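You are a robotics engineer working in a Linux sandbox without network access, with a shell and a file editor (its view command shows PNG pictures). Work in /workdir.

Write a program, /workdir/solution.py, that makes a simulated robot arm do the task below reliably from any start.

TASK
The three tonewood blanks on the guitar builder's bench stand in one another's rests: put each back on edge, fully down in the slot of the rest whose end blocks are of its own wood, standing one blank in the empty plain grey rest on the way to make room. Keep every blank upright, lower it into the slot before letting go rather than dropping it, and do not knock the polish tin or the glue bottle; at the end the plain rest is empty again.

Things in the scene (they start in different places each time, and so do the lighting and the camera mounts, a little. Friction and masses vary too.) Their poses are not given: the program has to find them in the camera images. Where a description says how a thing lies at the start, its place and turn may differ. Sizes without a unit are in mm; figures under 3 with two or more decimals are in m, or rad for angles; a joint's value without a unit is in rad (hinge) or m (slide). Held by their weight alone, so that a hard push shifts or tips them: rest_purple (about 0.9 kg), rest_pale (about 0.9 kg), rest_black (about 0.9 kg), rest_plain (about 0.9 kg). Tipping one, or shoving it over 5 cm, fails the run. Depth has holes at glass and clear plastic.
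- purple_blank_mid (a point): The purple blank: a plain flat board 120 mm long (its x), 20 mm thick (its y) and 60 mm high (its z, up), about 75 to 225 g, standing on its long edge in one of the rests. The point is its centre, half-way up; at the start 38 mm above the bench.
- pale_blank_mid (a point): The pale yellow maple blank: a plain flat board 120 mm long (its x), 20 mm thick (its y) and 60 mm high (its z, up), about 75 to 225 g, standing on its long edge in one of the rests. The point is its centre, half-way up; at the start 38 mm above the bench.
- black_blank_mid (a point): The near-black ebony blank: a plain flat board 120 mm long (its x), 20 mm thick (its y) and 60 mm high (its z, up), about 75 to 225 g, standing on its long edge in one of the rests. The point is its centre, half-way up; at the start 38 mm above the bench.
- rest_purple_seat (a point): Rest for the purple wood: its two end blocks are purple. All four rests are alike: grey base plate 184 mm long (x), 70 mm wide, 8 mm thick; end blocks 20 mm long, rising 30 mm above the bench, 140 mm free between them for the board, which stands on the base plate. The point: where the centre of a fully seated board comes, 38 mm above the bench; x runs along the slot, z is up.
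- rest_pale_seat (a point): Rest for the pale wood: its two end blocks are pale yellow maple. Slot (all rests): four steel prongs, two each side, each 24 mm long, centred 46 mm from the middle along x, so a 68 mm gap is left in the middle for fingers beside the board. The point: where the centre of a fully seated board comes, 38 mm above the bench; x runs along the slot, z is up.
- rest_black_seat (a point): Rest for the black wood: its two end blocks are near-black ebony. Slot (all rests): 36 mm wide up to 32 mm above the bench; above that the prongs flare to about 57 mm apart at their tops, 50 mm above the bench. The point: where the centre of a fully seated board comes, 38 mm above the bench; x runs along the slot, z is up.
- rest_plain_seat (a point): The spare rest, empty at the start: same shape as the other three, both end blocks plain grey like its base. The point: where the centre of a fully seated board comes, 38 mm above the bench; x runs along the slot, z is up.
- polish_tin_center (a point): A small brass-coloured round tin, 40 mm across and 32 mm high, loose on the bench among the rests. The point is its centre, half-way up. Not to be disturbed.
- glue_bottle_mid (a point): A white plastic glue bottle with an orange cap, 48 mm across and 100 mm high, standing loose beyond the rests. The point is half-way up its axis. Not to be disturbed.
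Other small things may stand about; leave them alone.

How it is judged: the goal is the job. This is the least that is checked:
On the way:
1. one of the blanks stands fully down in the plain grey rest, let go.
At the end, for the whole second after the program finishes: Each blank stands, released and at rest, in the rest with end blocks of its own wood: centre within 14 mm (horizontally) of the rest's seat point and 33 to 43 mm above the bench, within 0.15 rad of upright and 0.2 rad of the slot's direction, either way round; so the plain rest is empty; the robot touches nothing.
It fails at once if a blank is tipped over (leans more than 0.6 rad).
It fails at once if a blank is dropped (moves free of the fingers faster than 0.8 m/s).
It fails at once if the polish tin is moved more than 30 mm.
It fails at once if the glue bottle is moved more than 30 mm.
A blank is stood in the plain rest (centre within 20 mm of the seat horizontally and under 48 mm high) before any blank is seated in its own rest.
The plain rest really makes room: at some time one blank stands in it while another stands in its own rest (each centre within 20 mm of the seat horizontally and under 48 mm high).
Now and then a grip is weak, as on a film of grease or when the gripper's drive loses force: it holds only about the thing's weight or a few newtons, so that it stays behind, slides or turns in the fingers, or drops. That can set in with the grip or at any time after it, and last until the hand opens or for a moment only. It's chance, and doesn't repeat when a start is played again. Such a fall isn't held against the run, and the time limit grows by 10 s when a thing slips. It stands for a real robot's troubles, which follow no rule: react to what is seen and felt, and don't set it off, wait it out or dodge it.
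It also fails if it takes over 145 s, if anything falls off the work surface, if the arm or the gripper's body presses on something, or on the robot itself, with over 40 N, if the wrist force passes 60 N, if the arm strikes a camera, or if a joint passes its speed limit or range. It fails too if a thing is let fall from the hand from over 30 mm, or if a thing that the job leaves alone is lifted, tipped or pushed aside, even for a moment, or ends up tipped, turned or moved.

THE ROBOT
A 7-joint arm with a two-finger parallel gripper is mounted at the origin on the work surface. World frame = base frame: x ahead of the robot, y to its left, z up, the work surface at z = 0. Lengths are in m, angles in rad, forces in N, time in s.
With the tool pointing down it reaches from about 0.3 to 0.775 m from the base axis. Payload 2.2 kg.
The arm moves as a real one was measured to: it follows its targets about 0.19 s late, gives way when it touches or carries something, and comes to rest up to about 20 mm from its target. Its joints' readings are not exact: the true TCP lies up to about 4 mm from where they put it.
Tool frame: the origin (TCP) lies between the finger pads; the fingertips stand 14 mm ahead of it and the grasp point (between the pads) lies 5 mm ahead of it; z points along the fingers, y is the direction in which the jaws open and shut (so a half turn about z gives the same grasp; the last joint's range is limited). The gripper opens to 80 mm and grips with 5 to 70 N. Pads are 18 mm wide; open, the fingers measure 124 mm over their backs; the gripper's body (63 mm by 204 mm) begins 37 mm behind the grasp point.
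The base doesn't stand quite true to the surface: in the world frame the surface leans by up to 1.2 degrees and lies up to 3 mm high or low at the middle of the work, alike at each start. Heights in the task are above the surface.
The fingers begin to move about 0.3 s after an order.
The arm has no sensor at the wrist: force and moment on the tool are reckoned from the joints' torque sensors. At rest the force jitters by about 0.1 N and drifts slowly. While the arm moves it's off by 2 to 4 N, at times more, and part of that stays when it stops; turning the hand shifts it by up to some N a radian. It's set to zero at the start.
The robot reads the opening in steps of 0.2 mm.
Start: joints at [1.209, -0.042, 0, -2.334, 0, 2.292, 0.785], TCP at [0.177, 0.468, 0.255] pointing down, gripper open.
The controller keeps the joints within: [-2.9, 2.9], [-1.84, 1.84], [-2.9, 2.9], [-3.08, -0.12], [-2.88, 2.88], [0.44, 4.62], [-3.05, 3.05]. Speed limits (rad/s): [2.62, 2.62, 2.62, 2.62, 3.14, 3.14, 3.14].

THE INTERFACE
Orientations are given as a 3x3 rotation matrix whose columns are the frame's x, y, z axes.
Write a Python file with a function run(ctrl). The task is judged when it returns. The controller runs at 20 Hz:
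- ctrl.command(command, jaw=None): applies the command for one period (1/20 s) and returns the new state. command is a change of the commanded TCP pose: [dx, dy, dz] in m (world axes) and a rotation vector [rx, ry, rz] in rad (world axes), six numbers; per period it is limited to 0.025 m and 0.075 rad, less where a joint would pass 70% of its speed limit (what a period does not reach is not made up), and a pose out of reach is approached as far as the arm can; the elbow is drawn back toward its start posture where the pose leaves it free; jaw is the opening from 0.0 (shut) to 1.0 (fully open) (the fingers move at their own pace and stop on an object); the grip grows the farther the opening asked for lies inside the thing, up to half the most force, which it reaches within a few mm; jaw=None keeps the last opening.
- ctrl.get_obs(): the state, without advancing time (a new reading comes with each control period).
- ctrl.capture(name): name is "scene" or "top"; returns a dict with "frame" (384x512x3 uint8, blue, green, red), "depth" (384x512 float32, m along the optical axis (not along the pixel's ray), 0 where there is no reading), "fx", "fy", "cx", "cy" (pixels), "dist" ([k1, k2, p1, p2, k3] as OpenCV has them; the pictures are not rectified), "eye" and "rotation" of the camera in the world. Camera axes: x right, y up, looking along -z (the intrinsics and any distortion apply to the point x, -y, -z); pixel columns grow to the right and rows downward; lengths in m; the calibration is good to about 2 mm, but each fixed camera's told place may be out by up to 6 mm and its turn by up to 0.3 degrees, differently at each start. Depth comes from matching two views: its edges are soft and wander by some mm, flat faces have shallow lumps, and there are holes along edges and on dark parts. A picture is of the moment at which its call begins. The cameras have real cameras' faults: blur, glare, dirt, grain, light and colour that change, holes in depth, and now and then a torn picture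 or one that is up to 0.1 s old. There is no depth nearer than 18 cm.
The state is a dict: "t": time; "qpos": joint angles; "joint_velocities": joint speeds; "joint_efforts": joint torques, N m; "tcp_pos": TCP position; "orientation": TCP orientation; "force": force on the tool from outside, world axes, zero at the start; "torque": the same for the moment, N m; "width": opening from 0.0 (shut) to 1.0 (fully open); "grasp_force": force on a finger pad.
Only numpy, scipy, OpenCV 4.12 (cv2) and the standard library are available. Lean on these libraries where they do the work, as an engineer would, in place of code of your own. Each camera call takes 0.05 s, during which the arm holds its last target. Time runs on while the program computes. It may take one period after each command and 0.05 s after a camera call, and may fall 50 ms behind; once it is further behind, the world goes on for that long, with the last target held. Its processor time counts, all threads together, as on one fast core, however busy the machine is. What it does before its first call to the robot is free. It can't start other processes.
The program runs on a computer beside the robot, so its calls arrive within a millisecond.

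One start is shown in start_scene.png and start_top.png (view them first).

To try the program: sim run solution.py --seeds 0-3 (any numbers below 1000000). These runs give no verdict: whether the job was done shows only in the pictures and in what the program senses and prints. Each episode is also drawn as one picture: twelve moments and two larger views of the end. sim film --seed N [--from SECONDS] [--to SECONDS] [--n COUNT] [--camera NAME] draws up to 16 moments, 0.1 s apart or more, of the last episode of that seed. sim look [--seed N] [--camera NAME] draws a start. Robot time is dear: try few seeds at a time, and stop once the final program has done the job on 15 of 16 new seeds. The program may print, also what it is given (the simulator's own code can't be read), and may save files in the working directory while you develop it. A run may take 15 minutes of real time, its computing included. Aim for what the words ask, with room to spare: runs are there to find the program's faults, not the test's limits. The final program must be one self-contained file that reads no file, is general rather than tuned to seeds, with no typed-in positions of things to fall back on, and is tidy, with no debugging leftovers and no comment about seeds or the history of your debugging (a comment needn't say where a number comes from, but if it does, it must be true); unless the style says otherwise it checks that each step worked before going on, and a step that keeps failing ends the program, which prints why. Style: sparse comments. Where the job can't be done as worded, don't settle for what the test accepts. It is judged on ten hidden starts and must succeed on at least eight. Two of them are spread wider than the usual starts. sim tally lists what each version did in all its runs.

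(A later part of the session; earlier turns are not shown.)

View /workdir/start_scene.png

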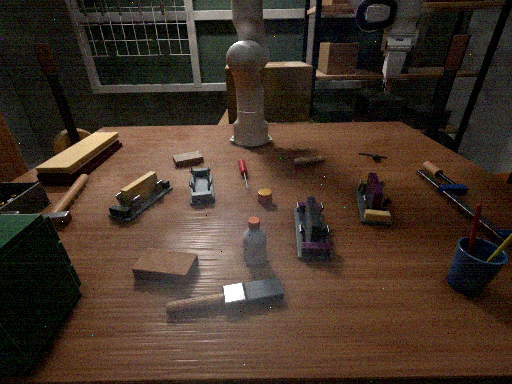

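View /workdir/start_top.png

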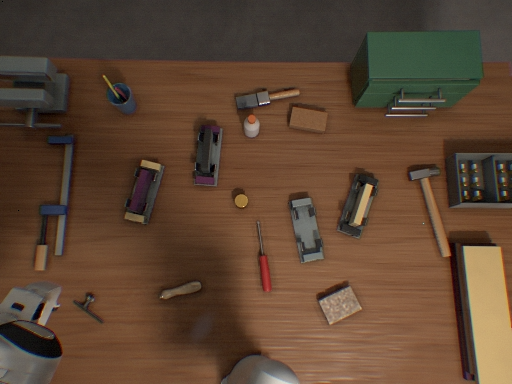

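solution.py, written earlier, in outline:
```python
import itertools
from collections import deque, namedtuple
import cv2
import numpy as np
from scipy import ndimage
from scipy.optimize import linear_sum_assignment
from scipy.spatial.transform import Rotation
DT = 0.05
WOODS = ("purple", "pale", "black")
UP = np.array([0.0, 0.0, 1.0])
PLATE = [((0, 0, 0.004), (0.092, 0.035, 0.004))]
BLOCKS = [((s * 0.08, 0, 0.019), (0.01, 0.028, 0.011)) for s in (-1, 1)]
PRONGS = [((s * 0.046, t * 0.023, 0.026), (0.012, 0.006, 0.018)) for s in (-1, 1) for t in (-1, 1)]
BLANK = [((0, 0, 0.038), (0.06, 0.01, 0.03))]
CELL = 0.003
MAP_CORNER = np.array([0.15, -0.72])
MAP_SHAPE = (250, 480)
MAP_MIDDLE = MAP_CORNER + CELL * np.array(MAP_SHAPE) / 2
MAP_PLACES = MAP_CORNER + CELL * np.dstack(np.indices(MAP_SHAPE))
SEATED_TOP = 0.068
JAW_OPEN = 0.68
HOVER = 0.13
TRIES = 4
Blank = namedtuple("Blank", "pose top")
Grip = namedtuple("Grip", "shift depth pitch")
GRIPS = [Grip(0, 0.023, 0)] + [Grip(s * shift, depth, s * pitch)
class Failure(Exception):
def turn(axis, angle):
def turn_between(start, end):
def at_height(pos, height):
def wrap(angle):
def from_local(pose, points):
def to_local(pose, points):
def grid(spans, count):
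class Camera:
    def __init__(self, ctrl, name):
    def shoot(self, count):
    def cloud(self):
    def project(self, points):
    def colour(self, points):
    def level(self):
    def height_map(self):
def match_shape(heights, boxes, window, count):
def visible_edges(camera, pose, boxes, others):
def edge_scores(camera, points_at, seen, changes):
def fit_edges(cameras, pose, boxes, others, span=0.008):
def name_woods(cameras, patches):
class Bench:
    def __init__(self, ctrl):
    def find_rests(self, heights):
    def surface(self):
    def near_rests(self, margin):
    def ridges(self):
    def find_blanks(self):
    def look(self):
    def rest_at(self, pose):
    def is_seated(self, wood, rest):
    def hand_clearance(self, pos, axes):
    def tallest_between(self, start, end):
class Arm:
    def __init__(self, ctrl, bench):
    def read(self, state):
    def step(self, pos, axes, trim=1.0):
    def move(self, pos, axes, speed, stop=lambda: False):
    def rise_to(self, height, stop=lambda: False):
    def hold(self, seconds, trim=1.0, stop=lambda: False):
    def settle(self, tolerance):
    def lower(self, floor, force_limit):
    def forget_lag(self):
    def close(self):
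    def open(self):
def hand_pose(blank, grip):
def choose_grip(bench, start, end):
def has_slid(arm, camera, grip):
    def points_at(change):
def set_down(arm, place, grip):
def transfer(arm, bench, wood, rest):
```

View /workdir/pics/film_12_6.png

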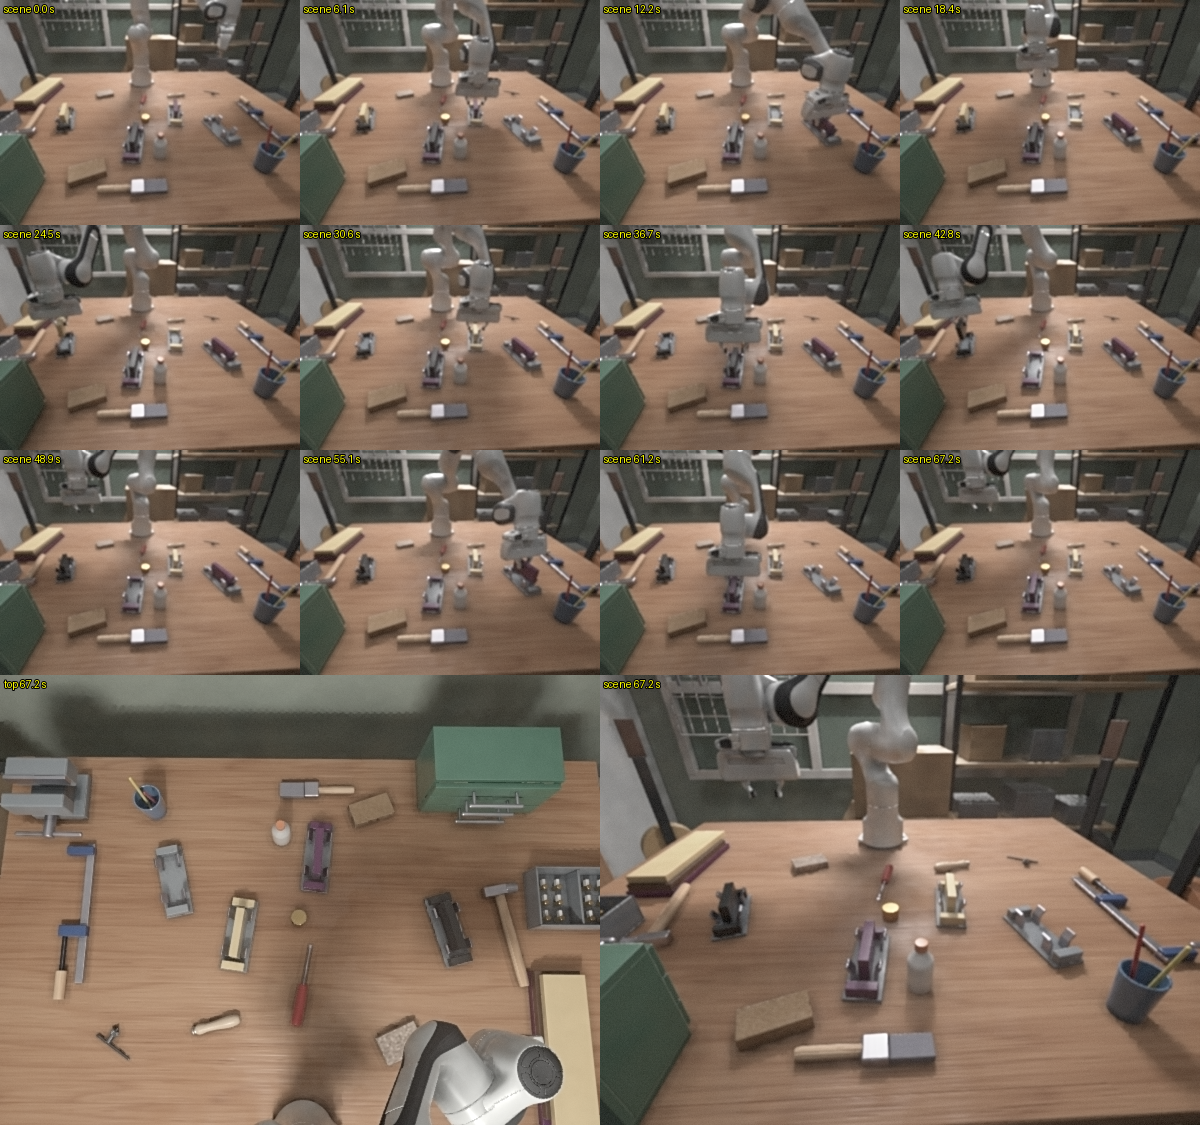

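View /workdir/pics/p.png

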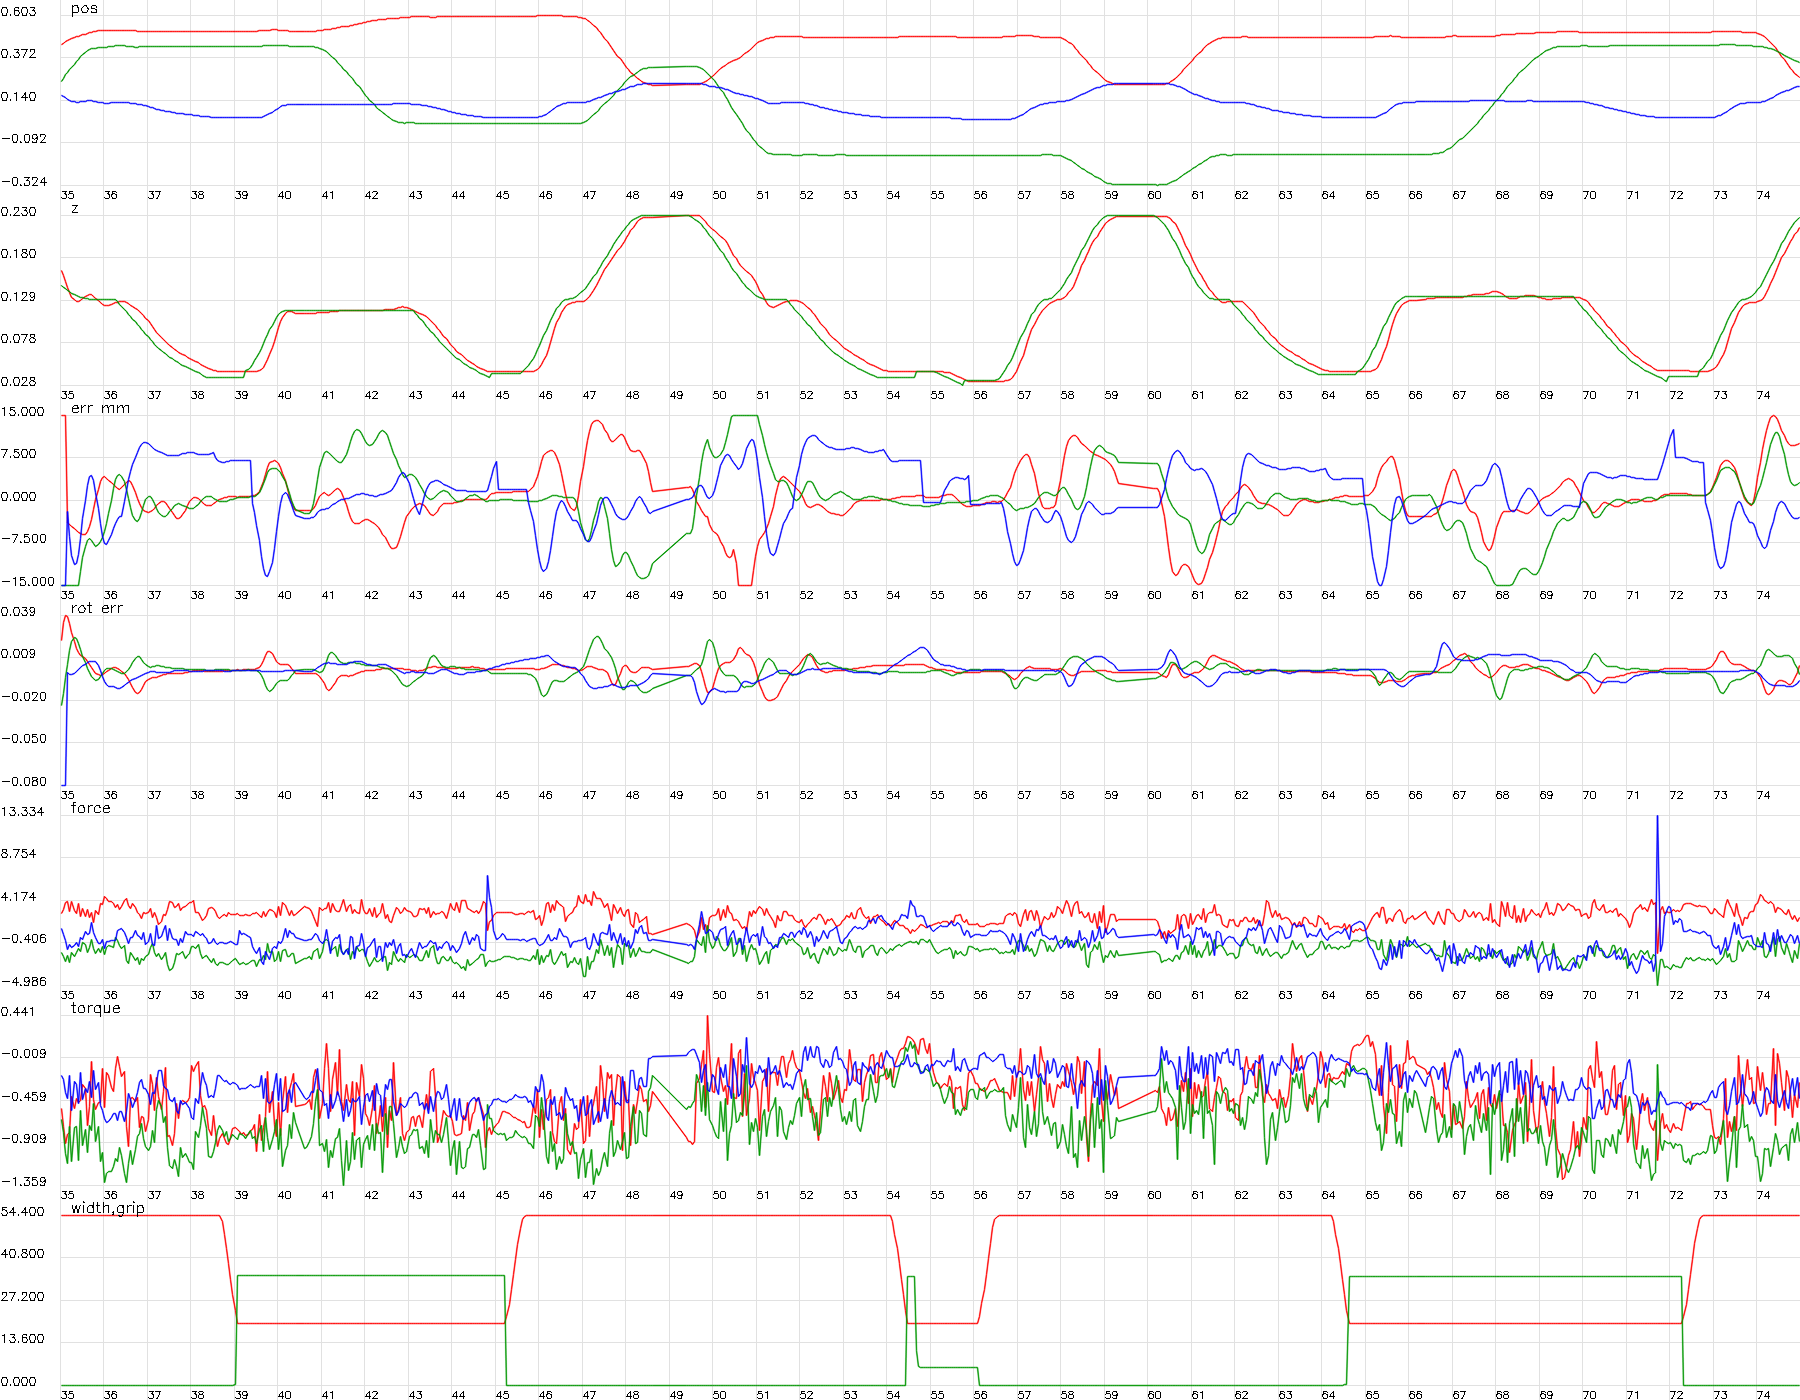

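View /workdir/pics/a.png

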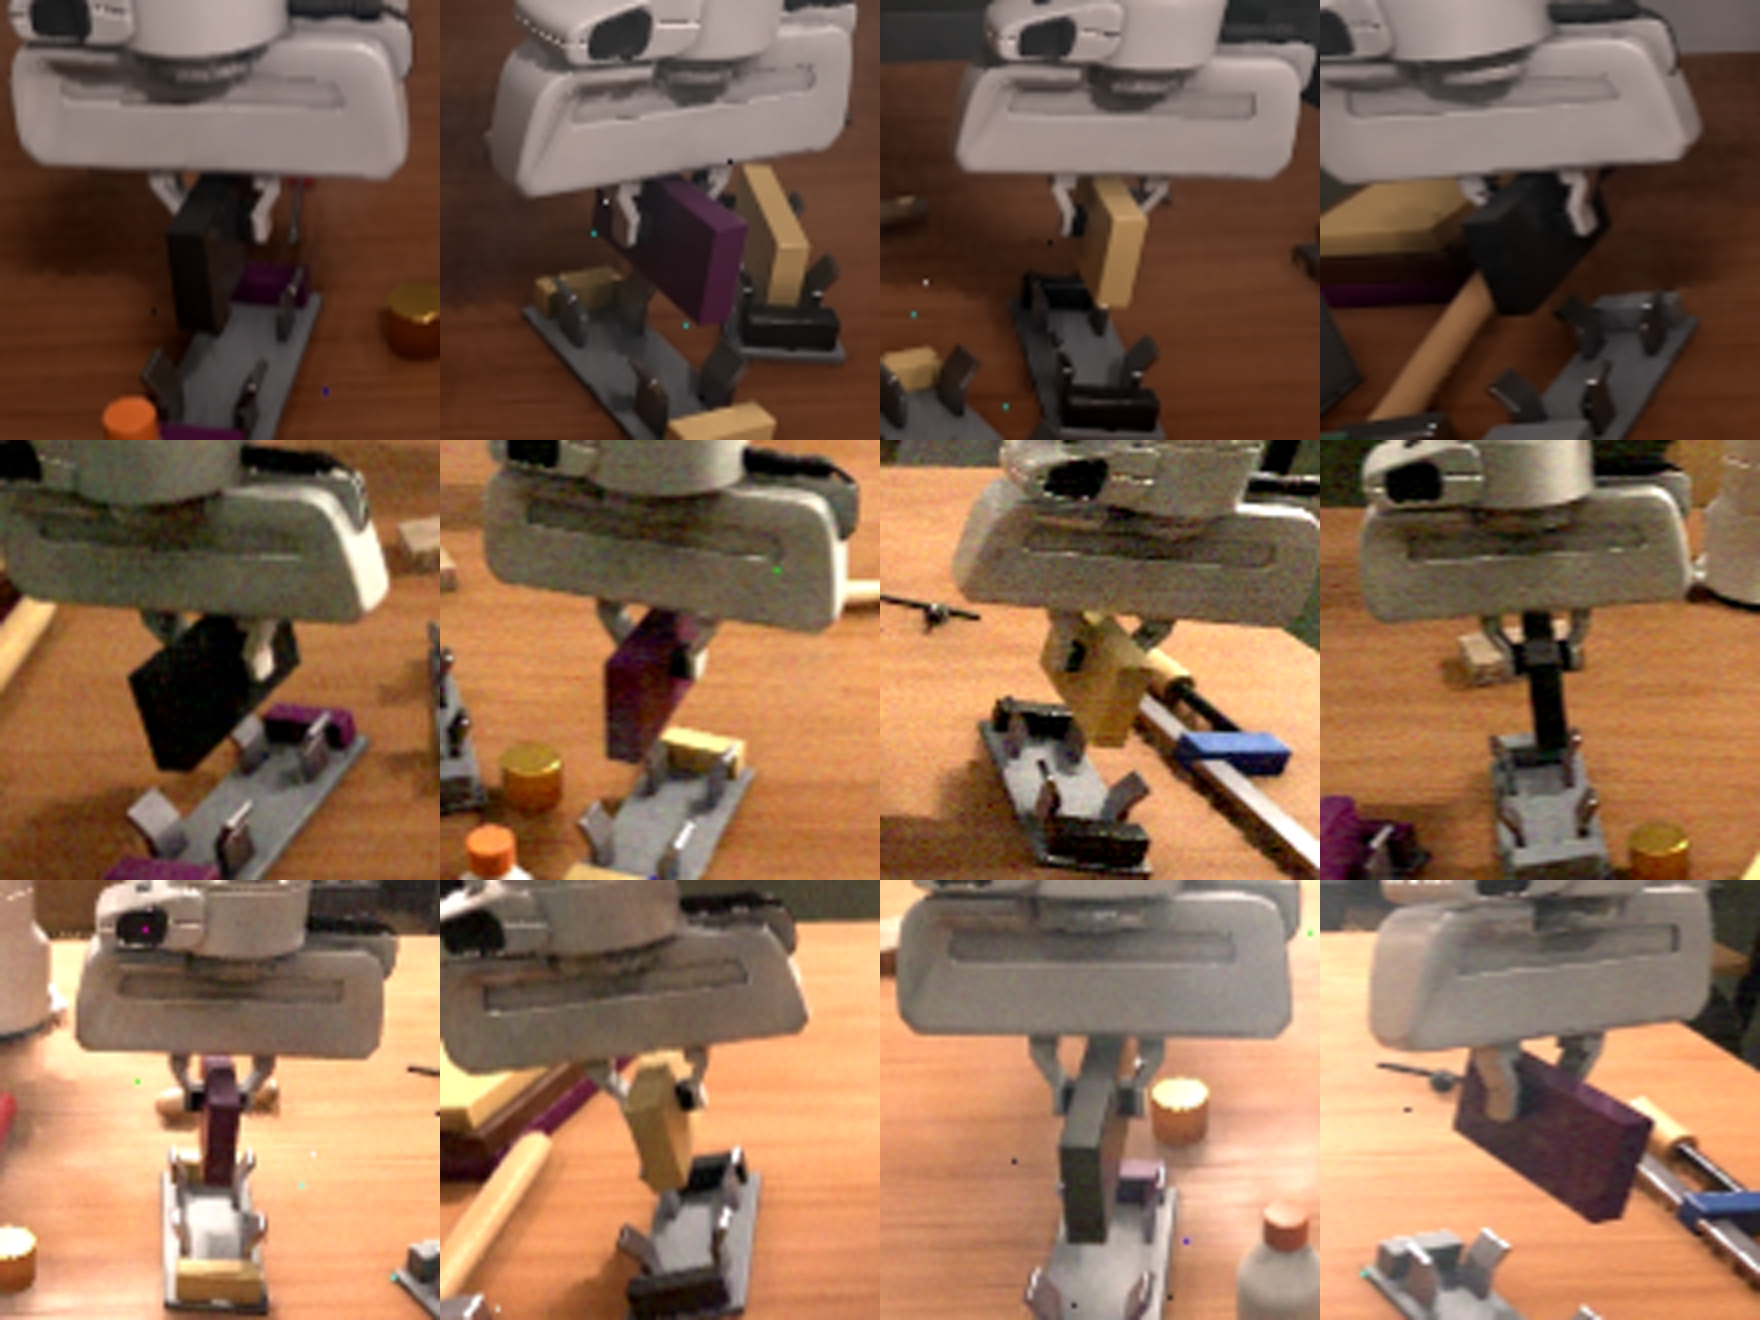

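```bash
cd /workdir; cat > t2.py <<'E'
import pickle,glob,numpy as np,cv2,types,io,contextlib,itertools
import solution as S, off
cam=S.Camera(off.C(pickle.load(open('data/s0.pkl','rb'))),'scene');cam.shoot=lambda n:0
for f in sorted(glob.glob('data/r_*')):
    L,T=pickle.load(open(f,'rb'))
    for a,s in zip(T,T[1:]):
        if s['name']=='scene' and a['name']=='scene':
            cam.eye,cam.axes=s['eye'],s['axes'];cam.smooth=cv2.GaussianBlur(np.sqrt(s['image'].astype(np.float32)),(0,0),.6)
            l=L[s['i']-1];g=S.Grip(0,.025,0) if l['axes'][2,2]<-.99 else S.Grip(-.01,.02,-.25);o=[]
            for dz,p in((0,0),(.006,0),(.012,0),(.018,0),(0,.2),(0,-.2)):
                b=io.StringIO()
                with contextlib.redirect_stdout(b): S.has_slid(types.SimpleNamespace(pos=l['pos']+dz*S.UP,axes=l['axes']@S.turn('y',p)),cam,g)
                o.append(b.getvalue().split()[-1])
            print(o)
lsa=S.linear_sum_assignment
def spy(sc,maximize):
    sc=np.array(sc);v=sorted(sc[range(3),p].sum() for p in itertools.permutations(range(3)));print('MARGIN',round(v[-1]-v[-2],2),sc[:,:2].T.round(2).tolist());return lsa(sc,maximize=True)
S.linear_sum_assignment=spy
for i in range(8): S.Bench(off.C(pickle.load(open(f'data/s{i}.pkl','rb'))))
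E
python3 t2.py | grep -v DBG
```

```text
['0.987', '0.974', '1.106', '1.177', '1.081', '1.058']
['0.877', '0.946', '1.226', '1.223', '1.161', '1.246']
['0.973', '0.981', '1.204', '1.227', '1.025', '1.116']
['0.853', '0.93', '1.167', '1.164', '1.167', '1.24']
['0.929', '0.959', '1.252', '1.406', '1.175', '1.11']
['1.005', '0.983', '1.051', '1.128', '1.024', '1.114']
['0.932', '0.933', '1.152', '1.228', '1.061', '1.169']
['1.012', '1.039', '1.104', '1.146', '1.136', '1.106']
['0.992', '1.004', '1.111', '1.207', '1.072', '1.09']
['1.007', '1.011', '1.009', '1.041', '1.041', '1.111']
['0.961', '0.967', '1.172', '1.335', '1.152', '1.129']
['0.848', '0.933', '1.454', '1.711', '1.192', '1.185']
MARGIN 1.44 [[2.680000066757202, -0.14000000059604645, -0.28999999165534973], [4.559999942779541, 4.929999828338623, 5.650000095367432]]
MARGIN 2.27 [[-0.7799999713897705, -0.019999999552965164, 2.6600000858306885], [5.650000095367432, 4.400000095367432, 3.9800000190734863]]
MARGIN 2.9 [[-1.0099999904632568, 3.069999933242798, -0.20999999344348907], [5.71999979019165, 4.039999961853027, 4.269999980926514]]
MARGIN 2.5 [[-0.7200000286102295, 2.6500000953674316, -0.009999999776482582], [5.75, 4.409999847412109, 4.5]]
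MARGIN 2.11 [[-0.9100000262260437, 0.009999999776482582, 2.7300000190734863], [5.800000190734863, 4.679999828338623, 4.059999942779541]]
MARGIN 0.98 [[-0.23999999463558197, 3.200000047683716, -0.2199999988079071], [5.639999866485596, 4.210000038146973, 5.150000095367432]]
MARGIN 2.54 [[3.6500000953674316, -0.7799999713897705, 0.14000000059604645], [3.690000057220459, 5.71999979019165, 4.449999809265137]]
MARGIN 2.14 [[2.4600000381469727, -0.5899999737739563, -0.03999999910593033], [4.590000152587891, 5.730000019073486, 4.659999847412109]]
```

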